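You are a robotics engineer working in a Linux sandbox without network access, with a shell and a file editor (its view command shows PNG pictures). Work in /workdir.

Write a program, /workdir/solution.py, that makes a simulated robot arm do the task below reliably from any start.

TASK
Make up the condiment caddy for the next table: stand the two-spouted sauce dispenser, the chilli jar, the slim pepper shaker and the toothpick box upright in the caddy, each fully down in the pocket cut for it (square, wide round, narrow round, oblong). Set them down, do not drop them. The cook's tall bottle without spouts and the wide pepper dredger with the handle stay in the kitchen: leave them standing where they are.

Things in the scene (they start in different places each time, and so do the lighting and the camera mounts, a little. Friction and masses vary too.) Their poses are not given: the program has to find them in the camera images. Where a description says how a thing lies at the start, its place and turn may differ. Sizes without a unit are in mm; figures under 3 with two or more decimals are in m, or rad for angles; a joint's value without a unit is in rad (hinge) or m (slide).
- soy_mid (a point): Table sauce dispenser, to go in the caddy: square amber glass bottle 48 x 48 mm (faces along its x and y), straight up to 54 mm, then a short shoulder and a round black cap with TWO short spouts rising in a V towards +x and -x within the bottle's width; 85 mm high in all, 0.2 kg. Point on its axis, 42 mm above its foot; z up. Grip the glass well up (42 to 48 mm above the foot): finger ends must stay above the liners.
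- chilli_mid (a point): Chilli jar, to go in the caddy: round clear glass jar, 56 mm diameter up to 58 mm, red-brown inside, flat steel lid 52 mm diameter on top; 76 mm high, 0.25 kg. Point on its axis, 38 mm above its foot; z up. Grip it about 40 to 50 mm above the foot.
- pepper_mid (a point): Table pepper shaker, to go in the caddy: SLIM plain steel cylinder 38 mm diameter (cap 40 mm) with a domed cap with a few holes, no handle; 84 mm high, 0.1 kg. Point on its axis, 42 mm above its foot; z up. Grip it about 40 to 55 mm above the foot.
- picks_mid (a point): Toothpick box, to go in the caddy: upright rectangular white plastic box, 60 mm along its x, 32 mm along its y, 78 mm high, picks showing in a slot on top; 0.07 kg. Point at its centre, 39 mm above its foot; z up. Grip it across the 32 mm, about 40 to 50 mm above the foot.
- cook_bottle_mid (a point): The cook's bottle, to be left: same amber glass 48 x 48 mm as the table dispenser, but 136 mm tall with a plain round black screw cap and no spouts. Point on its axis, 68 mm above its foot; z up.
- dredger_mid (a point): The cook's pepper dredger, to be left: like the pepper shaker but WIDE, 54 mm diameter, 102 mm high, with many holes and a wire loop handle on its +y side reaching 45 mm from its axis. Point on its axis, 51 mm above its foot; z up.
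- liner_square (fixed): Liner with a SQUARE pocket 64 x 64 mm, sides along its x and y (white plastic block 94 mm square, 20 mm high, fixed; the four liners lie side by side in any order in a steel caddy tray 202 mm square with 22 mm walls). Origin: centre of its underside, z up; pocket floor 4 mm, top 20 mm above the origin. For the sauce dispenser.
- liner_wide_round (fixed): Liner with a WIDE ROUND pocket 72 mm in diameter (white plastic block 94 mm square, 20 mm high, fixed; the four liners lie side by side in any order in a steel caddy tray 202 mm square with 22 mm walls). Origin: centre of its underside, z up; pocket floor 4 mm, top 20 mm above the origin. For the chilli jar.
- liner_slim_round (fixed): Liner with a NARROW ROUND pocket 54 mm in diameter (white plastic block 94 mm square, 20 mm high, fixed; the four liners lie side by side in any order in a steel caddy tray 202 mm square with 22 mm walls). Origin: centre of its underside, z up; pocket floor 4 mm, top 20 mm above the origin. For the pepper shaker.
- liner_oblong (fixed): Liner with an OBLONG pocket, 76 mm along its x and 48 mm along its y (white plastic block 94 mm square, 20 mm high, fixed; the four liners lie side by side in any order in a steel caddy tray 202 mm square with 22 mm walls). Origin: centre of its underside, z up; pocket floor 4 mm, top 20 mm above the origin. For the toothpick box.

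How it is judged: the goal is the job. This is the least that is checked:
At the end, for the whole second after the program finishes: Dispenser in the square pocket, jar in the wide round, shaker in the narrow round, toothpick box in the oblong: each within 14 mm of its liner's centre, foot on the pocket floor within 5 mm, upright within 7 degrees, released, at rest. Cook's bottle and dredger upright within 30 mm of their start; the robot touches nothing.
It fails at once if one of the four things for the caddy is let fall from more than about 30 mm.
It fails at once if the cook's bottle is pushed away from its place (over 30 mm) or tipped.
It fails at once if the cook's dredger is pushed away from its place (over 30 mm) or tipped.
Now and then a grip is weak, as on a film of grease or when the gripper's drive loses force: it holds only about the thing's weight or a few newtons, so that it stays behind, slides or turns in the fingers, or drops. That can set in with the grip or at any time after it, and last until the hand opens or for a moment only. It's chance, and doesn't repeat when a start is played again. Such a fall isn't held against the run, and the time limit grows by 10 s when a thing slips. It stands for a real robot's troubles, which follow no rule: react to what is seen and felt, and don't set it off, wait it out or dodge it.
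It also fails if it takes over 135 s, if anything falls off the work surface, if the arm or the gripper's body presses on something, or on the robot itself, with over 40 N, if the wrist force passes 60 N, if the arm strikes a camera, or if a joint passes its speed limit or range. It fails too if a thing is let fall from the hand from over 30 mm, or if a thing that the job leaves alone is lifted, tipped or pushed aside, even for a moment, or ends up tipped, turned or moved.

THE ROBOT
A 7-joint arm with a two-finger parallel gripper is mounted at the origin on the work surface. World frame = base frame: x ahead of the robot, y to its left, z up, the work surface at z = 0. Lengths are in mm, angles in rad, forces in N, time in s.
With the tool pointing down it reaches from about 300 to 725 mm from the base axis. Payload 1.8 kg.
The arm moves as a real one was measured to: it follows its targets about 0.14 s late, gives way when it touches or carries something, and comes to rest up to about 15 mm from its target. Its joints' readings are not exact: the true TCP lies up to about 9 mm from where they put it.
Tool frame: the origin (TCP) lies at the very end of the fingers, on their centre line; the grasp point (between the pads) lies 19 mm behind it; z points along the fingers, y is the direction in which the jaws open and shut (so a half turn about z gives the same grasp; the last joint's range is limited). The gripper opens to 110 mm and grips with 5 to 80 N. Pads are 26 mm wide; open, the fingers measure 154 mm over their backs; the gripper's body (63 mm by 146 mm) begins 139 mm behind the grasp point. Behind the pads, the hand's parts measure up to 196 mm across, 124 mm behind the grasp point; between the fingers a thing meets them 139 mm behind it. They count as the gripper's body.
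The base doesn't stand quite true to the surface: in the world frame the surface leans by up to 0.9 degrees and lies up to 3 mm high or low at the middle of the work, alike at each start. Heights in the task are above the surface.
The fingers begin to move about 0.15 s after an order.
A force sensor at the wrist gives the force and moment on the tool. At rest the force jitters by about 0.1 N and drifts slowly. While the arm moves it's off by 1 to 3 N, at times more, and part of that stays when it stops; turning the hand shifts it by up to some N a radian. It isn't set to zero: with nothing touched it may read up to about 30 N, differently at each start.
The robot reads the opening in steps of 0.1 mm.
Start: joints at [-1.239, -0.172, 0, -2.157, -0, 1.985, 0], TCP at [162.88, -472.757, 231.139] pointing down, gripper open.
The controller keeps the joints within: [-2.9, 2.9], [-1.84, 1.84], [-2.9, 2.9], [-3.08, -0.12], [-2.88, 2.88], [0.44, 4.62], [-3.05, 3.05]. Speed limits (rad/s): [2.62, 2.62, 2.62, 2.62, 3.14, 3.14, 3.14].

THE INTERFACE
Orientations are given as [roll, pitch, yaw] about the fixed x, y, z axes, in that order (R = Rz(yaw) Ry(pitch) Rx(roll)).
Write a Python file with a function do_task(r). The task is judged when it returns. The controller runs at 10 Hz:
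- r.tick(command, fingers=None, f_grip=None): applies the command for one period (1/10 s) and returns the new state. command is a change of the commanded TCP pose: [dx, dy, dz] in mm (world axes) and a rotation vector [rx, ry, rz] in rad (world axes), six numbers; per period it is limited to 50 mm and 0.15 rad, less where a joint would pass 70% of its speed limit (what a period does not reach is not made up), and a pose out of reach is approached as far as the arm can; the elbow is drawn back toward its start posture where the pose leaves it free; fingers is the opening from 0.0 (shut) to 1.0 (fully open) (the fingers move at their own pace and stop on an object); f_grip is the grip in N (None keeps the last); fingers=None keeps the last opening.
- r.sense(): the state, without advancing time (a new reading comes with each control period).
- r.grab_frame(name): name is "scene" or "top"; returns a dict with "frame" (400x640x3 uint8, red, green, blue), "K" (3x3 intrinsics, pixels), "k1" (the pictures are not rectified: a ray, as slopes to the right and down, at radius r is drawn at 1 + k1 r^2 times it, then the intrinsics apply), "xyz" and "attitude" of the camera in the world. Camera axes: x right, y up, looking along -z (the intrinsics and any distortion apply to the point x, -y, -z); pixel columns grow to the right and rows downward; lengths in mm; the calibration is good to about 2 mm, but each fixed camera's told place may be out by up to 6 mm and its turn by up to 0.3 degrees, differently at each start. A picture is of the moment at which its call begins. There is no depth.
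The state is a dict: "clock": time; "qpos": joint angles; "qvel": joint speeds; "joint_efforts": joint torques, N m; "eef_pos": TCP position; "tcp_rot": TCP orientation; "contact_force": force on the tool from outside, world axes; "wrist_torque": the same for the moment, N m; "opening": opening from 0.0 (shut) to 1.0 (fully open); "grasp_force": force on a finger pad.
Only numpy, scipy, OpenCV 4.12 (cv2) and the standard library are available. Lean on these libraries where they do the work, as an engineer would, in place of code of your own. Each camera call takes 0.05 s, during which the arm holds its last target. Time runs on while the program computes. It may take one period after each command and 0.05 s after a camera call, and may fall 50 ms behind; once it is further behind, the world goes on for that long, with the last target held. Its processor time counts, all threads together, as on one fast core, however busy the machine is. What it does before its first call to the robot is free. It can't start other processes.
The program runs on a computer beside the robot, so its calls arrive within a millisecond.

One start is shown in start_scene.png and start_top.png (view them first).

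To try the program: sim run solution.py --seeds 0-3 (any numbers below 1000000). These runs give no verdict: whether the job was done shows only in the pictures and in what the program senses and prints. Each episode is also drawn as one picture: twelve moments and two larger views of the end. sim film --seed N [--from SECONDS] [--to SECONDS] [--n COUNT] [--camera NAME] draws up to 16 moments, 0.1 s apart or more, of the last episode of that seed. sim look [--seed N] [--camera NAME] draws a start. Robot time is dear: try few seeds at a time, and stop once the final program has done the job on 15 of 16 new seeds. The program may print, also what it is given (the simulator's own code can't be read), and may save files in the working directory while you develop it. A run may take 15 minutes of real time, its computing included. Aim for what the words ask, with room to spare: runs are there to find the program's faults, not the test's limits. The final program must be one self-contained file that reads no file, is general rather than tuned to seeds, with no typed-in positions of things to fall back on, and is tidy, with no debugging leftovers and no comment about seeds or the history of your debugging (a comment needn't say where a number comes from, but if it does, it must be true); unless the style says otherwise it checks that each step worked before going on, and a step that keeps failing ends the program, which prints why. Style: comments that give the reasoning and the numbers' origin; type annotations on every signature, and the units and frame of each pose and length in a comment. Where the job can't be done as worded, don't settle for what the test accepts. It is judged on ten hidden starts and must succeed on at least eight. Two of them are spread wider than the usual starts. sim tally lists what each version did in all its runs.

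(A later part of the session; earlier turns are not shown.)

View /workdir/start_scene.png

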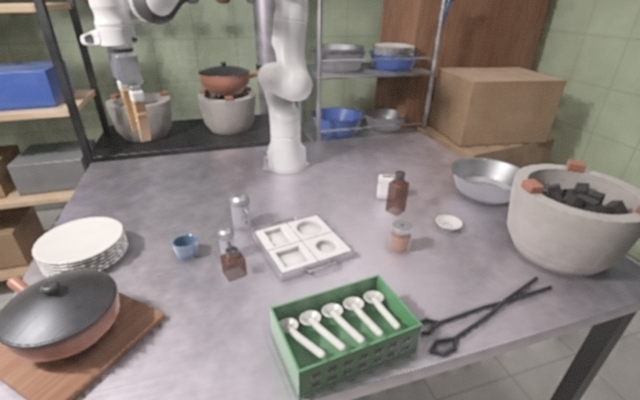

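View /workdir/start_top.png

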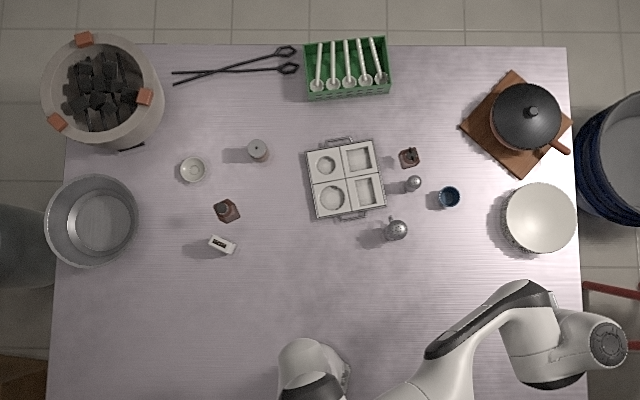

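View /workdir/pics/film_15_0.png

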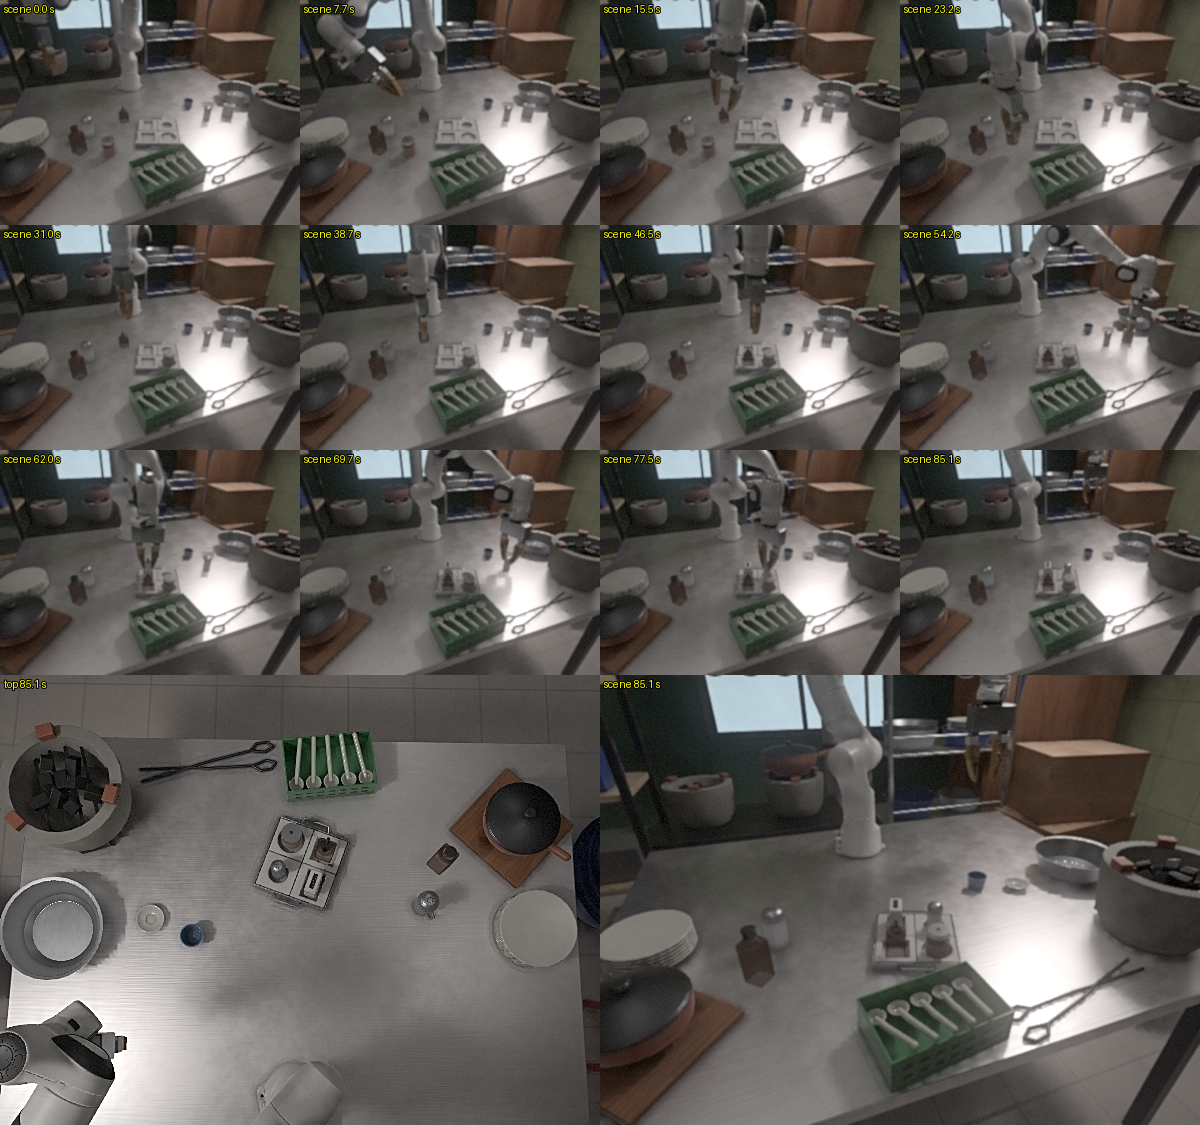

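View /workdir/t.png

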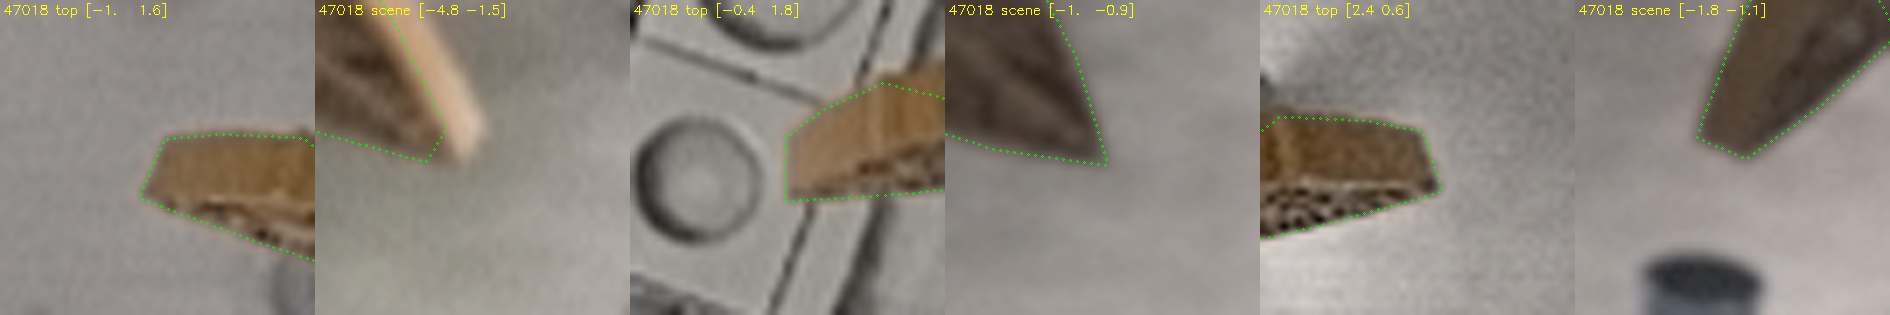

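```bash
cd /workdir; cat > endv.py <<'E'
import sys,pickle
from com import *
L=[]
for k in sys.argv[1:]:
    log,fr=pickle.load(open(f'data/run{k}.pkl','rb'))
    import v as V
    class F:
        i=0
        def grab_frame(s,n): s.i+=1;return fr[s.i-1][1]
    e=V.Eyes(F());e.look();c=e.find_caddy();col=[]
    for n in('top','scene'):
        fs=[f for m,f,s in fr if m==n][-4:];a=np.mean([f['frame'] for f in fs],0,dtype=np.float32)
        p=proj(fs[0],[*c[:2],30]);a=cv2.resize(cv2.getRectSubPix(a,(120,110),tuple(map(float,p))),None,fx=4,fy=4,interpolation=cv2.INTER_CUBIC)
        a=np.clip(a*130/np.median(a),0,255).astype(np.uint8);cv2.putText(a,k,(3,14),0,.5,(255,255,0));col.append(a)
    L.append(np.vstack(col))
while len(L)>4 and len(L)%4:L.append(L[0]*0)
cv2.imwrite('s.png',np.vstack([np.hstack(L[i:i+4]) for i in range(0,len(L),4)])[...,::-1])
E
python3 endv.py 47018; python3 show.py 47018 75 82 | cut -c1-150; python3 - <<'E'
import pickle,numpy as np,v as V
np.set_printoptions(linewidth=200,suppress=True,precision=2)
log,fr=pickle.load(open('/workdir/data/run47018.pkl','rb'))
log=[l for l in log if l[2]['clock']>16.5]
U=np.array([l[0][:3] for l in log]);P=np.array([l[2]['eef_pos'] for l in log]);dP=np.diff(P,axis=0,prepend=P[:1])
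n=12
for a in range(3):
    X=np.array([U[t-np.arange(n),a] for t in range(n,len(U))]);y=dP[n:,a]
    h=np.linalg.solve(X.T@X+30*np.eye(n),X.T@y);print(a,np.cumsum(h),np.std(y-X@h))
# tracking error against joint friction
Q=np.array([l[2]['qpos'] for l in log]);Vq=np.array([l[2]['qvel'] for l in log]);C=np.cumsum(U,0)
S=np.zeros_like(Q)
for w in (.001,.002,.004,.008,.016):
  for t in range(1,len(Q)): S[t]=np.clip(S[t-1]+(Q[t]-Q[t-1])/w,-1,1)
  A=[];b=[]
  for t in range(n,len(U)):
    J=V.jacobian(Q[t],P[t])
    A.append(np.c_[J*S[t],U[t-np.arange(6)].T,np.eye(3),J]);b.append(C[t]-P[t])
  A=np.vstack(A);b=np.concatenate(b);x=np.linalg.lstsq(A,b,rcond=None)[0];print(w,x[:7]*1e3,x[7:13],np.std(b-A@x),np.std(b-A[:,7:]@np.linalg.lstsq(A[:,7:],b,rcond=None)[0]))
E
```

View /workdir/s.png

```text
75.0 [561.8  48.8  64.8] [-4.6 -5.0  8.5] [ 0.9  1.0 -4.1] F [ 1.6  4.3 -8.4] op 35.1 gf 30.0
75.1 [561.8  48.8  61.8] [-4.8 -3.0 10.1] [ 1.0  0.6 -2.6] F [ 2.0  5.2 -8.5] op 35.1 gf 30.0
75.2 [561.8  48.8  60.8] [-5.4 -1.5  8.7] [ 1.6  0.5 -2.4] F [ 1.7  4.9 -8.5] op 35.1 gf 30.0
75.3 [561.8  48.8  60.8] [-5.5 -0.6  5.8] [ 1.6  0.2 -1.7] F [ 2.2  5.2 -8.0] op 35.1 gf 30.0
75.4 [561.8  48.8  60.8] [-5.3 -0.2  2.6] [ 1.6  0.1 -0.8] F [ 2.6  4.9 -8.6] op 35.1 gf 30.0
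75.5 [561.8  48.8  60.8] [-5.3 -0.2 -0.3] [1.6 0.1 0.1] F [ 2.4  4.9 -8.8] op 35.1 gf 30.0
75.6 [561.8  48.8  60.8] [-5.4 -0.2 -2.5] [1.6 0.1 0.7] F [ 2.4  4.4 -8.3] op 35.1 gf 30.0
75.7 [561.8  48.8  60.8] [-5.2 -0.1 -3.4] [1.6 0.0 1.0] F [ 1.6  4.8 -8.6] op 35.1 gf 30.0
75.8 [561.8  48.8  60.8] [-3.7  0.3 -3.0] [ 1.1 -0.1  0.9] F [ 1.9  4.8 -8.3] op 35.1 gf 30.0
75.9 [561.8  48.8  60.8] [-1.3  0.7 -1.8] [ 0.4 -0.2  0.5] F [ 2.0  4.9 -8.5] op 35.1 gf 30.0
76.0 [561.8  48.8  60.8] [ 1.0  1.1 -0.6] [-0.3 -0.3  0.2] F [ 2.2  4.7 -8.4] op 35.1 gf 30.0
76.1 [561.8  48.8  60.8] [2.7 1.4 0.1] [-0.8 -0.4 -0.0] F [ 2.1  4.7 -8.4] op 35.1 gf 30.0
76.2 [561.8  48.8  60.8] [3.2 1.6 0.3] [-1.0 -0.5 -0.1] F [ 2.4  4.9 -8.8] op 35.1 gf 30.0
76.3 [561.8  48.8  60.8] [2.7 1.6 0.1] [-0.8 -0.5 -0.0] F [ 2.2  5.1 -8.5] op 35.1 gf 30.0
76.4 [561.8  48.8  60.8] [ 1.9  1.6 -0.1] [-0.6 -0.5  0.0] F [ 2.2  5.0 -8.7] op 35.1 gf 30.0
76.5 [561.8  48.8  60.8] [ 1.1  1.6 -0.3] [-0.3 -0.5  0.1] F [ 2.3  4.8 -8.6] op 35.1 gf 30.0
76.6 [561.8  48.8  60.8] [ 0.5  1.7 -0.4] [-0.2 -0.5  0.1] F [ 1.9  4.8 -8.4] op 35.1 gf 30.0
76.7 [561.8  48.8  60.8] [ 0.2  1.8 -0.5] [-0.1 -0.5  0.2] F [ 2.3  4.6 -8.5] op 35.1 gf 30.0
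76.8 [561.8  48.8  60.8] [ 0.1  1.8 -0.6] [-0.0 -0.6  0.2] F [ 2.3  4.5 -8.3] op 35.1 gf 30.0
76.9 [561.8  48.8  60.8] [ 0.1  1.9 -0.6] [-0.0 -0.6  0.2] F [ 1.8  4.8 -8.4] op 35.1 gf 30.0
77.0 [561.8  48.8  60.8] [ 0.1  1.9 -0.6] [-0.0 -0.6  0.2] F [ 2.4  5.0 -8.6] op 35.1 gf 30.0
77.1 [561.8  48.8  60.8] [ 0.1  1.5 -0.6] [-0.0 -0.5  0.2] F [ 2.3  4.8 -8.8] op 35.1 gf 30.0
77.2 [561.8  48.8  60.8] [ 0.1  1.0 -0.6] [0.0 0.0 0.0] F [ 2.1  4.9 -8.5] op 35.1 gf 30.0
77.3 [561.8  48.8  60.8] [ 0.2  0.6 -0.6] [0.0 0.0 0.0] F [ 2.3  4.9 -8.1] op 35.1 gf 30.0
77.4 [561.8  48.8  60.8] [ 0.2  0.4 -0.6] [-0.1 -0.1 -2.9] F [ 2.4  4.8 -8.5] op 35.1 gf 30.0
77.5 [561.8  48.8  57.8] [0.2 0.4 2.4] [-0.1 -0.1 -3.0] F [ 1.8  4.8 -7.9] op 35.1 gf 30.0
77.6 [561.8  48.8  54.8] [0.0 0.3 5.0] [-0.0 -0.1 -3.4] F [ 2.1  5.1 -8.3] op 35.1 gf 30.0
77.7 [561.8  48.8  51.8] [-0.7  0.1  6.6] [ 0.2 -0.0 -3.7] F [ 2.4  4.8 -8.0] op 35.1 gf 30.0
77.8 [561.8  48.8  48.8] [-1.8 -0.1  7.0] [ 0.5  0.0 -3.7] F [ 2.3  4.4 -8.5] op 35.1 gf 30.0
77.9 [561.8  48.8  45.8] [-1.7 -0.2  6.7] [ 0.5  0.1 -3.7] F [ 2.1  4.7 -8.2] op 35.1 gf 30.0
78.0 [561.8  48.8  42.8] [-0.7 -0.3  6.0] [ 0.2  0.1 -3.6] F [ 1.9  4.1 -7.9] op 35.1 gf 30.0
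78.1 [561.8  48.8  39.8] [ 0.6 -0.2  5.1] [-0.2  0.1 -3.4] F [ 1.6  5.4 -8.3] op 35.1 gf 30.0
78.2 [561.8  48.8  36.8] [ 1.8 -0.2  4.3] [-0.5  0.1 -3.3] F [ 2.0  5.2 -8.6] op 35.1 gf 30.0
78.3 [561.8  48.8  33.8] [ 2.7 -0.2  3.7] [-0.8  0.1 -3.2] F [ 2.0  4.9 -8.5] op 35.1 gf 30.0
78.4 [561.8  48.8  30.8] [ 3.1 -0.2  3.3] [-0.9  0.0 -3.2] F [ 0.7  4.7 -3.0] op 35.1 gf 30.0
78.5 [561.8  48.8  27.8] [3.7 0.2 6.0] [0.0 0.0 6.0] F [ 0.8  4.5 -2.3] op 35.1 gf 30.0
78.6 [561.8  48.8  33.8] [ 4.0  0.2 -0.0] [0.0 0.0 0.0] F [ 0.6  4.6 -2.5] op 35.1 gf 30.0
78.7 [561.8  48.8  33.8] [ 4.0  0.2 -0.0] [0.0 0.0 0.0] F [ 2.2  5.4 -7.6] op 40.8 gf 0.0
78.8 [561.8  48.8  33.8] [ 3.9  0.2 -0.1] [0.0 0.0 0.0] F [ 2.3  4.5 -7.4] op 49.9 gf 0.0
78.9 [561.8  48.8  33.8] [ 3.3  0.2 -0.6] [0.0 0.0 0.0] F [ 2.1  5.0 -7.5] op 59.5 gf 0.0
79.0 [561.8  48.8  33.8] [ 3.0  0.2 -0.9] [0.0 0.0 0.0] F [ 2.2  4.8 -7.5] op 63.4 gf 0.0
79.1 [561.8  48.8  33.8] [ 2.8  0.2 -1.0] [-0.6 -0.0  1.7] F [ 2.1  4.8 -7.5] op 64.0 gf 0.0
79.2 [561.8  48.8  35.2] [ 2.8  0.2 -2.5] [-0.6 -0.0  4.6] F [ 2.2  4.8 -7.6] op 64.0 gf 0.0
79.3 [561.8  48.8  39.6] [ 2.8  0.2 -6.8] [-0.6 -0.0  8.0] F [ 2.4  4.7 -8.1] op 64.0 gf 0.0
79.4 [561.8  48.8  46.8] [  2.9   0.3 -13.9] [-0.6 -0.1 11.9] F [ 2.7  4.7 -8.1] op 64.0 gf 0.0
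79.5 [561.8  48.8  57.0] [  3.8   0.4 -21.6] [-0.8 -0.1 16.0] F [ 2.8  4.8 -8.5] op 64.0 gf 0.0
79.6 [561.8  48.8  70.0] [  3.5   0.6 -27.8] [-0.7 -0.1 19.7] F [  1.1   4.6 -10.5] op 64.0 gf 0.0
79.7 [561.8  48.8  86.0] [  2.5   0.8 -30.7] [-0.5 -0.2 22.8] F [ 1.2  5.0 -8.7] op 64.0 gf 0.0
79.8 [561.8  48.8 104.8] [  2.0   1.0 -30.7] [-0.4 -0.2 22.3] F [ 2.5  3.9 -7.3] op 64.0 gf 0.0
79.9 [561.8  48.8 123.7] [  1.8   1.3 -26.4] [-0.4 -0.3 18.6] F [ 1.8  7.3 -7.8] op 64.0 gf 0.0
80.0 [561.8  48.8 139.6] [  1.6   1.3 -17.6] [-0.3 -0.3 14.3] F [ 2.6  4.0 -7.7] op 64.0 gf 0.0
80.1 [561.8  48.8 152.6] [ 1.1  1.2 -7.9] [-0.2 -0.2  9.9] F [ 1.5  3.3 -6.7] op 64.0 gf 0.0
80.2 [561.8  48.8 162.8] [0.4 0.9 0.1] [-0.1 -0.2  5.8] F [ 2.3  4.5 -6.1] op 64.0 gf 0.0
80.3 [561.8  48.8 170.0] [-0.3  0.6  5.2] [ 0.1 -0.1  2.3] F [ 1.8  4.6 -6.9] op 64.0 gf 0.0
80.4 [561.8  48.8 174.4] [-0.7  0.4  7.8] [ 0.1 -0.1 -0.7] F [ 2.6  4.8 -7.2] op 64.0 gf 0.0
80.5 [561.8  48.8 175.8] [-0.7  0.2  8.9] [ 0.1 -0.0 -0.8] F [ 2.5  4.6 -7.9] op 64.0 gf 0.0
80.6 [561.8  48.8 177.0] [-1.1  0.1  7.9] [ 0.2 -0.0  1.7] F [ 2.1  4.8 -7.8] op 64.0 gf 0.0
80.7 [561.8  48.8 180.4] [-1.7 -0.1  4.3] [0.3 0.0 2.1] F [ 2.3  4.5 -7.7] op 64.0 gf 0.0
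80.8 [561.8  48.8 183.9] [-2.2 -0.1  0.9] [0.4 0.0 0.5] F [ 2.5  4.9 -7.5] op 64.0 gf 0.0
80.9 [561.8  48.8 185.0] [-2.3 -0.1  0.6] [-1.5  1.7  0.1] F [ 2.4  4.4 -7.8] op 64.0 gf 0.0
81.0 [559.8  50.4 185.4] [-0.1 -1.6  1.3] [-5.6  5.0  0.8] F [ 2.6  3.9 -8.0] op 64.0 gf 0.0
81.1 [554.0  55.3 186.4] [ 5.7 -5.5  0.6] [-10.1   8.6   1.5] F [ 2.2  3.7 -8.4] op 64.0 gf 0.0
81.2 [544.2  63.5 188.2] [ 14.1 -10.4  -1.3] [-15.1  12.4   2.5] F [ 3.8  4.3 -7.6] op 64.0 gf 0.0
81.3 [530.6  74.9 190.7] [ 24.4 -14.9  -3.1] [-20.5  16.1   3.5] F [ 2.4  3.8 -8.7] op 64.0 gf 0.0
81.4 [513.0  89.6 193.9] [ 33.7 -18.6  -4.7] [-25.7  19.6   4.4] F [ 3.2  3.5 -7.4] op 64.0 gf 0.0
81.5 [491.5 107.5 197.9] [ 40.2 -21.5  -5.5] [-30.4  23.0   5.2] F [ 3.5  1.9 -7.6] op 64.0 gf 0.0
81.6 [466.2 128.7 202.5] [ 43.8 -23.4  -5.2] [-32.5  24.5   5.4] F [ 1.0  3.2 -7.6] op 64.0 gf 0.0
81.7 [438.9 151.6 207.5] [ 43.3 -23.6  -3.5] [-32.2  24.4   5.0] F [ 2.4  5.1 -4.1] op 64.0 gf 0.0
81.8 [411.6 174.4 212.5] [ 38.3 -21.2  -1.0] [-31.1  23.9   4.5] F [ 3.1  7.1 -9.6] op 64.0 gf 0.0
81.9 [384.3 197.3 217.5] [ 30.7 -17.6   1.2] [-29.6  23.2   4.1] F [ 2.1  5.4 -6.8] op 64.0 gf 0.0
0 [-0.14  0.31  0.74  1.    1.11  1.1   1.01  0.94  0.93  0.98  1.02  1.01] 0.9121905581506632
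1 [0.05 0.44 0.87 1.12 1.13 1.06 1.02 1.02 0.99 0.94 0.95 0.99] 0.6721252576413079
2 [-0.02  0.36  0.77  1.03  1.12  1.07  0.99  0.97  0.98  1.    0.98  1.02] 1.0524778335334803
0.001 [-7.9   1.67 -9.26  3.45 11.76  5.47 -0.  ] [ 1.1   0.68  0.16 -0.12 -0.25  0.22] 3.229201980178286 4.301540270255905
0.002 [-8.05  1.51 -9.49  3.26 11.63  5.49 -0.  ] [ 1.1   0.68  0.17 -0.11 -0.26  0.23] 3.246863568981965 4.301540270255905
0.004 [ -8.55   1.24 -10.     2.88  11.57   5.16  -0.  ] [ 1.07  0.7   0.2  -0.13 -0.27  0.26] 3.285859504320075 4.301540270255905
0.008 [ -8.56   0.96 -10.66   2.41  11.2    4.59  -0.  ] [ 1.05  0.7   0.22 -0.14 -0.3   0.32] 3.3436025764676622 4.301540270255905
0.016 [ -8.23   0.56 -11.59   1.58   9.74   4.1   -0.  ] [ 1.04  0.71  0.21 -0.15 -0.35  0.41] 3.4162312618710304 4.301540270255905
```

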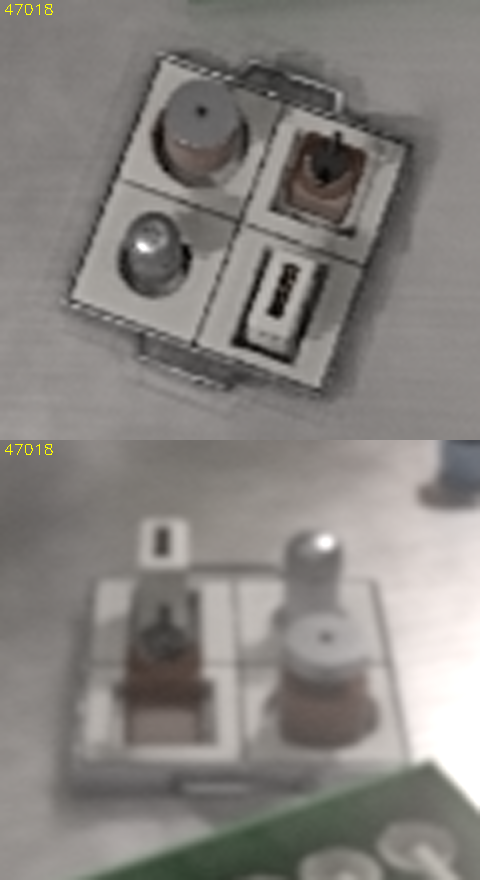

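```bash
cd /workdir; python3 - <<'E'
s=open('p1.py').read()
a=s.index("# The ends of the shut fingers");b=s.index("def turn(")
s=s[:a]+'''# The ends of the shut fingers as they show in pictures, mm, tool frame.
FINGER_TIPS = np.vstack([rect(24, 1, 0), rect(24, 42, -40), rect(24, 72, -85)])


'''+s[b:]
s=s.replace('''        return values.reshape(len(shifts), -1) @ self.weights.ravel().astype(np.float32)
''','''        return values.reshape(len(shifts), -1) @ self.weights.ravel().astype(np.float32)

    def edges_only(self) -> Template:
        """The template without its tints, which help to tell things apart but not to place them."""
        keep = np.any(self.weights[:, :WARM], axis=1)
        return Template(self.pixels[keep], self.weights[keep])
''')
open('p1.py','w').write(s)
s=open('p2.py').read()
a=s.index("        score = 0.0\n        for step in (2.0");b=s.index("    def side_match")
s=s[:a]+'''        for step in (2.0, 1.2, 0.4):
            offsets = square_grid(3 * step, step)
            shifts = self.shifts(shape, pose[:2], offsets)
            # A step of turn moves the corners about as far as a step of place.
            turns = 1.5 * step / shape.radius * (np.arange(-2, 3) if shape.period else np.zeros(1))
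            templates = [self.template("top", shape, pose + [0, 0, t, 0]) for t in turns]
            table = np.array([(t if step == 2 else t.edges_only()).scores(self.cues["top"], shifts) for t in templates])
            i, j = np.unravel_index(table.argmax(), table.shape)
            pose = pose + [*offsets[j], turns[i], 0]
        return pose, float(self.template("top", shape, pose).scores(self.cues["top"], np.zeros((1, 2)))[0])

'''+s[b:]
s=s.replace('''        shift, score = self.side_match(shape, pose, slack)
        if score > 0.4:  # less''','''        shift, score = best_shift(self.template("scene", shape, pose).edges_only(), self.cues["scene"], slack)
        if score > 0.3:  # less''')
a=s.index("    def add_sighting");b=s.index("    def find_caddy")
s=s[:a]+'''    def add_sighting(self, name: str, state: dict[str, Any], picture: Array) -> bool:
        """Find the tips of the shut fingers in a picture by the camera `name`; False if they do not show."""
        camera, tcp, cues = self.calibration.cameras[name], state["eef_pos"], features(picture)
        pixel = camera.project(tcp)
        hull = outline(camera.project(Rotation.from_euler("xyz", state["tcp_rot"]).apply(FINGER_TIPS) + tcp))
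        # Only the last 35 mm count: further up, the outline is that of other parts of the hand.
        span = 35 * camera.K[0, 0] / np.linalg.norm(camera.xyz - tcp)
        edge, weights = trace(hull, 0.7)
        near = np.hypot(*(edge - pixel).T) < span
        # The fingers are orange: warm just inside the outline and not just outside.
        spots = pixel + square_grid(0.7 * span, 1.0)
        depth = depth_inside(hull, spots)
        inside, outside = spots[np.abs(depth - 1.5) < 1], spots[np.abs(depth + 2) < 1]
        warm = np.eye(4)[WARM]
        tips = Template(np.vstack([edge[near], inside, outside]),
                        np.vstack([weights[near] / near.sum(), np.tile(0.6 * warm / len(inside), (len(inside), 1)),
                                   np.tile(-0.6 * warm / len(outside), (len(outside), 1))]))
        # What was there before the hand came must not attract the search.
        rough, _ = best_shift(tips, cues - 0.6 * self.cues[name], 9.0)
        fine, score = best_shift(Template(tips.pixels + rough, tips.weights).edges_only(), cues, 0.5)
        if score > 0.4:
            self.calibration.sightings.append((name, tcp, jacobian(state["qpos"], tcp), pixel + rough + fine))
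        return score > 0.4

'''+s[b:]
open('p2.py','w').write(s)

s=open('p3.py').read()
a=s.index("class Arm:");b=s.index("# ------------------------------------------------------------------------------------ planning")
s=s[:a]+'''class Arm:
    """Moves the true TCP: the readings are corrected, and the arm's give is worked off."""

    # Share of each of the last commands (newest first) that the arm has yet to carry out,
    # from its step response as fitted to a logged run.
    PENDING = np.array([1.0, 0.65, 0.22, -0.04, -0.12, -0.06])

    def __init__(self, robot: Any, calibration: Calibration) -> None:
        self.robot, self.calibration = robot, calibration
        self.state = robot.sense()
        self.goal, self.goal_turn = self.tcp, self.orientation  # mm, world
        self.commands = np.zeros((len(self.PENDING), 6))  # mm and rad, world
        self.jaws = FULL_OPENING  # ordered opening, mm
        self.idle_force = self.state["contact_force"]  # the sensor is not zeroed; N, world

    @property
    def tcp(self) -> Array:
        """Best estimate of the true TCP, mm, world."""
        told = self.state["eef_pos"]
        return told + jacobian(self.state["qpos"], told) @ self.calibration.joint_errors

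    @property
    def orientation(self) -> Rotation:
        """Orientation of the tool in the world."""
        return Rotation.from_euler("xyz", self.state["tcp_rot"])

    @property
    def opening(self) -> float:
        """Distance between the pads, mm."""
        return self.state["opening"] * FULL_OPENING

    def step(self, goal: Array, goal_turn: Rotation, gain: float | Array = 0.0) -> None:
        """Advance one period towards this pose (mm, world), making up `gain` of the error that will remain."""
        error = np.r_[self.goal - self.tcp, (self.goal_turn * self.orientation.inv()).as_rotvec()]
        command = np.r_[goal - self.goal, (goal_turn * self.goal_turn.inv()).as_rotvec()]
        command += gain * (error - self.PENDING @ self.commands)
        self.state = self.robot.tick(command, self.jaws / FULL_OPENING, GRIP)
        self.commands = np.vstack([command, self.commands[:-1]])
        self.goal, self.goal_turn = goal, goal_turn

    def hold(self, periods: int) -> Array:
        """Keep the command for some periods; returns the mean wrist force (N, world)."""
        forces = []
        for _ in range(periods):
            self.step(self.goal, self.goal_turn)
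            forces.append(self.state["contact_force"])
        return np.mean(forces, 0)

    def come_to_rest(self) -> None:
        """Wait, for at most 1.5 s, until the TCP moves less than 0.7 mm in a period."""
        for _ in range(15):
            before = self.state["eef_pos"]
            self.hold(1)
            if np.linalg.norm(self.state["eef_pos"] - before) < 0.7:
                return

    def move(self, goal: Array, goal_turn: Rotation | None = None, speed: float = SPEED,
             watch: Callable[[], None] | None = None, gain: float | Array = 0.15) -> None:
        """Go straight to a pose (mm, world), starting and stopping gently; `watch` may raise to stop it."""
        start, start_turn = self.goal, self.goal_turn
        swing = np.zeros(3) if goal_turn is None else (goal_turn * start_turn.inv()).as_rotvec()
        length, angle = np.linalg.norm(goal - start), np.linalg.norm(swing)
        cruise = max(length / speed, angle / TURN_SPEED)
        ramp = min(0.7, max(np.sqrt(length / 300), np.sqrt(angle / 2), TICK))  # s
        periods = int(np.ceil((max(cruise, ramp) + ramp) / TICK))
        middle = (np.arange(periods) + 0.5) * TICK
        pace = np.minimum(1, np.minimum(middle, middle[::-1]) / ramp)
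        for share in np.cumsum(pace) / pace.sum():
            self.step(start + share * (goal - start), Rotation.from_rotvec(share * swing) * start_turn, gain)
            if watch:
                watch()

    def settle(self, across: float, upright: float, watch: Callable[[], None] | None = None) -> None:
        """Work off the error until it is within `across` sideways and `upright` in height (mm)."""
        error = self.goal - self.tcp
        for _ in range(20):
            self.step(self.goal, self.goal_turn, 0.55)
            if watch:
                watch()
            before, error = error, self.goal - self.tcp
            if all(np.hypot(*e[:2]) < across and abs(e[2]) < upright for e in (error, 2 * error - before)):
                return
        if np.hypot(*error[:2]) > across + 3 or abs(error[2]) > upright + 4:
            raise Setback("the arm does not get to its place")

    def set_jaws(self, opening: float) -> None:
        """Move the fingers to `opening` (mm) over three periods, so that they do not strike."""
        for self.jaws in np.linspace(self.opening, opening, 4)[1:]:
            self.hold(1)

    def lower_until_touch(self, bottom: float, watch: Callable[[], None] | None = None) -> bool:
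        """Lower the TCP at 30 mm/s, at most to the height `bottom` (mm, world); True if it met resistance."""
        forces, touched = [self.state["contact_force"][2]], False
        for _ in range(int((self.goal[2] - bottom) / 3) + 10):
            before = self.tcp[2]
            self.step(np.r_[self.goal[:2], max(self.goal[2] - 3, bottom)], self.goal_turn, DESCENT_GAIN)
            if watch:
                watch()
            # Motion alone can show as 3 N, so a small force counts only if the tool has stopped too.
            push = self.state["contact_force"][2] - np.median(forces[:6])
            forces.append(self.state["contact_force"][2])
            touched = push > 8 or (push > 3.2 and before - self.tcp[2] < 0.8)
            if touched or self.tcp[2] < bottom + 1:
                break
        # Making the present height the goal takes the pressure off whatever is touched.
        self.step(np.r_[self.goal[:2], self.tcp[2]], self.goal_turn)
        return touched


'''+s[b:]
s=s.replace('''

def pointing_down''','''# Going down between things, the sideways error matters; pushing the height as well overshoots.
DESCENT_GAIN = np.array([0.55, 0.55, 0.08, 0.3, 0.3, 0.3])


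def pointing_down''')
s=s.replace('''            arm.hold(4)
            for name in seen:
                seen[name] += self.eyes.add_sighting(name, arm.robot.sense())
''','''            arm.hold(2)
            arm.come_to_rest()
            shots = [(name, arm.robot.sense(), self.eyes.photograph(name, 2)) for name in seen]
            for shot in shots:
                seen[shot[0]] += self.eyes.add_sighting(*shot)
''')
a=s.index("        arm.jaws = width + 2 * take.gap");b=s.index("    def stand_clear")
s=s[:a]+'''        arm.jaws = width + 2 * take.gap
        arm.move(point(start[:2], SAFE_HEIGHT), pointing_down(yaws[0]))
        arm.settle(15, 15)
        arm.move(point(start[:2], start[3] + SHAPES[name].size[2] + 16), gain=DESCENT_GAIN)
        arm.settle(take.gap / 2, 10)
        free = arm.state["contact_force"]

        def unhindered() -> None:
            if np.linalg.norm(arm.state["contact_force"] - free) > 9:
                raise Setback(f"the fingers met something on the way down to {name}")

        arm.move(point(start[:2], start[3] + TIP_HEIGHT), speed=80, watch=unhindered, gain=DESCENT_GAIN)
        arm.settle(2, 2.5, unhindered)
        arm.set_jaws(width - 4)
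        arm.jaws = 0.0
        f0 = arm.hold(3)
        held, tips = arm.opening, arm.tcp[2] - point(start[:2], start[3])[2]
        print(' held', round(held, 1), (arm.tcp - arm.goal).round(1), round(arm.state['grasp_force'], 1))
        if abs(held - width) > 6:
            raise Setback(f"the fingers closed to {held:.0f} mm on {name}")

        def still_held() -> None:
            if abs(arm.opening - held) > 6:
                raise Setback(f"{name} slipped from the fingers")

        arm.move(point(start[:2], height + tips), speed=200, watch=still_held)
        arm.come_to_rest()
        print(' weight', round(free[2] - arm.hold(3)[2], 2)); self.eyes.photograph('scene', 1)
        arm.move(point(end[:2], height + tips), pointing_down(yaws[1]), 280, still_held)
        arm.settle(12, 15, still_held)
        arm.move(point(end[:2], LINER_TOP + 16 + tips), speed=150, watch=still_held, gain=DESCENT_GAIN)
        arm.settle(2.5, 6, still_held); self.eyes.photograph('scene', 1)
        touched = arm.lower_until_touch(point(end[:2], POCKET_FLOOR + tips - 8)[2], still_held)
        short = arm.tcp[2] - point(end[:2], POCKET_FLOOR + tips)[2]
        print(' touched', touched, round(short, 1), (arm.tcp - arm.goal).round(1), round(arm.opening - held, 1))
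        arm.set_jaws(width + 2 * put.gap)
        arm.hold(2)
        self.things[name] = Find(SHAPES[name], end, 0)
        self.placed.add(name)
        arm.move(point(end[:2], SAFE_HEIGHT), speed=250, gain=DESCENT_GAIN)

'''+s[b:]
s=s.replace("take, put, round(height)","[round(float(v),1) for g in (take, put) for v in (g.yaw,g.gap,g.merit)], round(height)")
s=s.replace("print('cal', (c.unknowns).round(1), c.table.round(4), '\\n',","print('cal', c.unknowns.round(1).tolist(), '\\n',")
open('p3.py','w').write(s)
E
export OMP_NUM_THREADS=1 OPENBLAS_NUM_THREADS=1; cat p1.py p2.py > v.py; python3 tv.py 'range(72)' > o.txt; head -12 o.txt | cut -c1-50;  grep -oE '^[0-9]+|[a-z]+ [0-9./]+![^a-z]*|NONE' o.txt| xargs;  cat p1.py p2.py p3.py wrap.py > dev.py; sim run dev.py --seeds 1-4
```

```text
0 2.3 5.1s cad 1.25 lm 7 0.6 [-0.9  0.9  4.5] soy 
1 2.2 4.9s cad 1.22 lm 7 0.7 [0.8 3.1 4.9] soy 2.0
2 2.2 5.0s cad 1.22 lm 7 1.5 [0.4 4.7 5.3] soy 2.0
3 2.1 4.9s cad 1.21 lm 7 1.0 [-0.2 -5.  -2.4] soy 
4 2.2 5.0s cad 1.17 lm 6 0.3 [ 0.7  3.5 -0.6] soy 
5 2.3 5.1s cad 1.24 lm 7 0.4 [-0.  -0.   1.1] soy 
6 2.1 4.9s cad 1.13 lm 6 0.4 [0.2 9.  4.9] soy 1.9
7 2.2 4.8s cad 1.18 lm 6 0.7 [ 0.2  3.7 -0.8] soy 
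8 2.1 4.8s cad 1.14 lm 7 0.8 [-1.4  5.4  1.7] soy 
9 2.2 4.9s cad 1.24 lm 7 0.6 [0.6 6.2 3.8] soy 2.1
10 2.3 5.0s cad 1.22 lm 7 0.5 [-0.3  5.2  2.6] soy
11 2.1 4.8s cad 1.10 lm 6 1.8 [-0.7  2.5  3.5] soy
0 1 2 3 4 5 6 7 8 9 10 dish 0.67/0.22![ 439. -367.]N 11 12 13 14 15 16 17 18 19 20 21 dred 0.91/0.22![424. 404.][793. 10.] 22 23 dred 0.81/0.12![ 380. -261.][792. 4.] 24 25 pepp 0.75/0.20![569. 276.][430. 270.] dred 0.81/0.20![440. 278.][785. 7.] 26 27 28 29 30 31 32 33 34 35 36 37 38 39 40 41 42 43 chil 0.75/0.22![519. 276.][ 464. -388.] 44 45 dred 0.58/0.04![346. 619.][802. 2.] 46 47 48 49 50 51 52 53 54 dish 0.70/0.25![432. 368.]N 55 56 57 pepp 0.70/0.17![607. 362.][ 460. -410.] dred 1.14/0.17![ 471. -415.][603. 347.] 58 59 60 61 62 dred 0.94/0.25![584. 368.][792. 10.] 63 64 65 dred 0.75/0.19![387. 276.][791. 7.] 66 67 68 69 70 71
seed 1: ran (74.89 s, 6.69 s of it while the program computed)
  peaks (forces smoothed over 0.04 s; joint_speed as a share of its limit): {'wrist_N': 5.91, 'joint_speed': 0.47}
  printed:
    cal [0.5, -0.6, 0.9, -1.0, -0.8, 0.0, -0.6, 0.4, 0.6, -0.1, 0.8, -0.3, 0.2, 0.8, 0.1, -1.4, -0.8, -0.9, -0.0, -0.5, 0.3, 0.5] 
     [[0.2, 0.1], [-0.2, 0.3], [0.1, -0.4], [-0.0, -0.1], [0.1, 0.1], [0.2, -0.1], [0.0, -0.1], [-0.8, -0.4], [-0.0, 0.0], [1.5, 0.3], [-0.3, -0.0], [-0.3, 0.1]]
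    picks [ 497.1 -164.1    2.3    0. ] [5.560e+02 1.629e+02 3.000e-01 6.000e+00] [2.3, 9.1, 41.3, 0.3, 8.0, 35.9] 46 14.2
     held 30.5 [1.  0.2 0.9] 30.0
     weight 0.75
     touched True 0.4 [ 1.7 -0.8 -0. ] 0.0
    chilli [349.8 406.    0.    0. ] [5.857e+02 7.160e+01 3.000e-01 6.000e+00] [1.3, 8.0, 34.0, 1.4, 8.0, 34.4] 106 27.8
     held 53.1 [1.1 0.3 0.8] 30.0
     weight 2.68
     touched True 2.7 [1.  1.8 0.1] 0.0
    soy [522.9 413.6   0.8   0. ] [4.944e+02 4.190e+01 3.000e-01 6.000e+00] [2.4, 11.5, 43.2, 0.3, 8.0, 34.0] 106 41.1
     held 46.0 [0.8 0.5 1.6] 30.0
     weight 2.72
     touched True 1.4 [ 2.4  0.4 -0. ] -0.1
    pepper [675. 163.   0.   0.] [464.7 133.2   1.9   6. ] [2.4, 8.0, 36.8, 4.2, 11.9, 34.7] 106 55.7
     held 36.3 [0.7 0.4 1.7] 10.4
     weight 0.73
     touched False -5.0 [ 0.7 -0.2 -0.1] 0.2
    end soy [1.6 0.  0.  0. ] 2.07
    end chilli [-0.4  1.6  0.   0. ] 1.0
    end pepper [-6.8  4.   0.   0. ] 0.93
    end picks [ 2.4  -0.8  -0.04  0.  ] 1.66
    log 46464
seed 2: ran (73.88 s, 6.78 s of it while the program computed)
  peaks (forces smoothed over 0.04 s; joint_speed as a share of its limit): {'wrist_N': 7.6, 'joint_speed': 0.54}
  printed:
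    cal [-0.2, 0.0, -0.1, 0.1, 0.3, 0.3, 1.5, -0.1, 0.2, -0.9, -0.2, -0.4, -0.1, 0.5, -0.1, -1.3, -0.8, -0.7, 0.0, -0.0, 0.4, 0.4] 
     [[0.1, 0.2], [-0.1, -0.2], [0.2, 0.2], [-1.4, -0.3], [0.2, 0.2], [-0.0, -0.1], [0.5, -0.2], [-1.6, -0.5], [-0.7, 0.2], [1.0, 0.8], [0.0, -0.1], [-0.0, 0.1]]
    chilli [453.1 207.7   0.    0. ] [ 563.2 -182.4    1.3    6. ] [1.3, 8.0, 37.4, 3.6, 8.0, 35.5] 126 14.2
     held 53.2 [0.8 0.8 1. ] 30.0
     weight 2.58
     touched True 2.1 [1.3 1.2 0. ] 0.0
    picks [ 680.5 -187.8    0.9    0. ] [ 471.2 -155.1    2.9    6. ] [0.9, 8.0, 38.5, 2.9, 8.0, 36.3] 106 28.7
     held 30.5 [ 0.5 -0.8  1.5] 30.0
     weight 1.09
     touched True -0.4 [ 0.  -1.4  0. ] 0.0
    soy [590.3 398.6   0.7   0. ] [498.6 -63.1   2.9   6. ] [0.7, 8.0, 34.0, 4.4, 8.0, 39.9] 126 41.4
     held 46.0 [0.2 0.5 1.6] 30.0
     weight 1.72
     touched True 0.1 [ 1.6  0.1 -0. ] -0.1
    pepper [ 529.5 -326.6    0.     0. ] [590.6 -90.4   2.9   6. ] [1.0, 8.9, 41.1, 5.2, 10.4, 33.1] 106 56.4
     held 35.1 [1.7 1.1 1.3] 30.0
     weight 0.42
     touched True 0.6 [ 0.6 -1.9 -0. ] 0.0
    end soy [ 0.  -2.4  0.   0. ] 1.67
    end chilli [-0.8  1.2  0.   0. ] 1.07
    end pepper [-8.8  2.   0.   0. ] 1.03
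    end picks [-2.  0.  0.  0.] 1.8
    log 44277
seed 3: ran (71.38 s, 6.77 s of it while the program computed)
  peaks (forces smoothed over 0.04 s; joint_speed as a share of its limit): {'wrist_N': 8.48, 'joint_speed': 0.49}
  printed:
    cal [0.2, 0.7, -0.2, 0.9, -0.2, 0.2, 1.1, 0.0, 1.0, -0.5, 0.4, -0.4, -0.3, 0.7, -0.3, -1.5, -0.6, -0.8, 0.0, -0.2, -0.2, -0.2] 
     [[-0.0, -0.3], [-0.3, -0.4], [0.1, 0.4], [-0.1, -0.1], [-0.3, 0.9], [0.2, -0.1], [0.1, -0.1], [-1.1, -0.6], [-0.2, 0.1], [1.2, 1.1], [0.4, 0.1], [0.7, -0.0]]
    picks [434.2 288.5   1.6   0. ] [4.458e+02 3.540e+01 1.000e-01 6.000e+00] [1.6, 8.0, 34.0, 0.1, 13.0, 46.0] 46 14.3
     held 30.5 [0.1 1.6 1.3] 30.0
     weight 0.57
     touched True 0.0 [1.5 0.  0.1] 0.0
    chilli [ 569.7 -332.7    0.     0. ] [ 4.513e+02 -6.050e+01  1.000e-01  6.000e+00] [0.5, 8.2, 40.5, 1.1, 8.0, 37.6] 106 27.9
     held 53.1 [ 0.6 -0.5  1. ] 30.0
     weight 1.89
     touched True 0.5 [ 1.4 -0.2 -0. ] 0.0
    soy [ 541.8 -187.     0.6    0. ] [547.2 -54.9   1.6   6. ] [0.6, 8.0, 37.1, 3.2, 8.0, 34.0] 46 41.2
     held 46.1 [0.8 0.  1.4] 29.9
     weight 1.76
     touched True 3.6 [ 1.1 -0.2  0. ] -0.5
    pepper [469.5 427.9   0.    0. ] [541.7  40.9   1.6   6. ] [2.4, 8.0, 34.4, 2.4, 11.9, 34.4] 46 53.0
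     held 35.1 [0.5 0.6 1.4] 30.0
     weight 0.41
     touched True -0.2 [ 3.4  1.  -0. ] 0.0
    end soy [1.2 0.4 0.  0. ] 1.98
    end chilli [ 0.  -0.8  0.   0. ] 1.03
    end pepper [4.8 1.2 0.  0. ] 1.02
    end picks [-1.2  0.4  0.   0. ] 1.81
    log 73026
seed 4: ran (73.47 s, 6.67 s of it while the program computed)
  peaks (forces smoothed over 0.04 s; joint_speed as a share of its limit): {'wrist_N': 7.74, 'joint_speed': 0.54}
  printed:
    cal [0.7, -0.1, 0.8, -0.5, -0.8, 0.7, 0.4, -0.2, -1.3, 0.4, -1.0, -0.2, -0.5, 0.2, -0.5, -0.9, -0.3, -0.8, 0.0, 0.1, 0.5, 0.3] 
     [[-0.3, 0.2], [-0.3, -0.1], [0.8, 0.4], [0.3, 0.2], [0.0, -0.2], [0.0, -0.4], [0.5, -0.1], [0.0, 0.5], [-0.0, 0.1], [0.3, -0.1], [-0.5, -0.2], [-0.6, -0.1]]
    chilli [616.7 345.9   0.    0. ] [ 549.2 -133.9    1.3    6. ] [0.0, 8.0, 39.0, 3.1, 13.0, 46.0] 106 14.2
     held 53.0 [0.5 0.7 1.2] 30.0
     weight 2.09
     touched True 0.2 [ 1.2  0.6 -0. ] 0.0
    soy [6.631e+02 1.935e+02 3.000e-01 0.000e+00] [577.3 -42.1   2.8   6. ] [1.9, 13.0, 46.0, 4.4, 8.6, 40.9] 46 28.4
     held 46.1 [ 1.3 -0.6  1.8] 30.0
     weight 3.26
     touched True 0.3 [ 3.7 -0.4 -0. ] -0.1
    picks [ 553.9 -346.8    1.2    0. ] [669.1 -70.2   2.8   6. ] [1.2, 5.0, -0.2, 2.8, 8.0, 35.1] 126 41.6
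     held 30.5 [1.5 0.6 1.3] 30.0
     weight 1.11
     touched True 1.0 [ 0.6  0.2 -0. ] 0.0
    pepper [ 449.8 -277.5    0.     0. ] [ 641.  -162.     1.3    6. ] [2.1, 8.0, 34.0, 2.8, 11.3, 35.0] 66 55.5
     held 35.9 [ 0.4 -0.9  1.1] 30.0
     weight 0.26
     touched True 1.9 [-1.2  0.5  0.1] 0.0
    end soy [3.2 2.  0.  0. ] 1.86
    end chilli [1.6 2.  0.  0. ] 0.92
    end pepper [-4.   6.4  0.   0. ] 1.11
    end picks [0.  0.4 0.  0. ] 1.84
    log 63041
seed 1 drawn, picture: /workdir/pics/film_19_1.png
seed 2 drawn, picture: /workdir/pics/film_19_2.png
seed 3 drawn, picture: /workdir/pics/film_19_3.png
seed 4 drawn, picture: /workdir/pics/film_19_4.png
4 run
```

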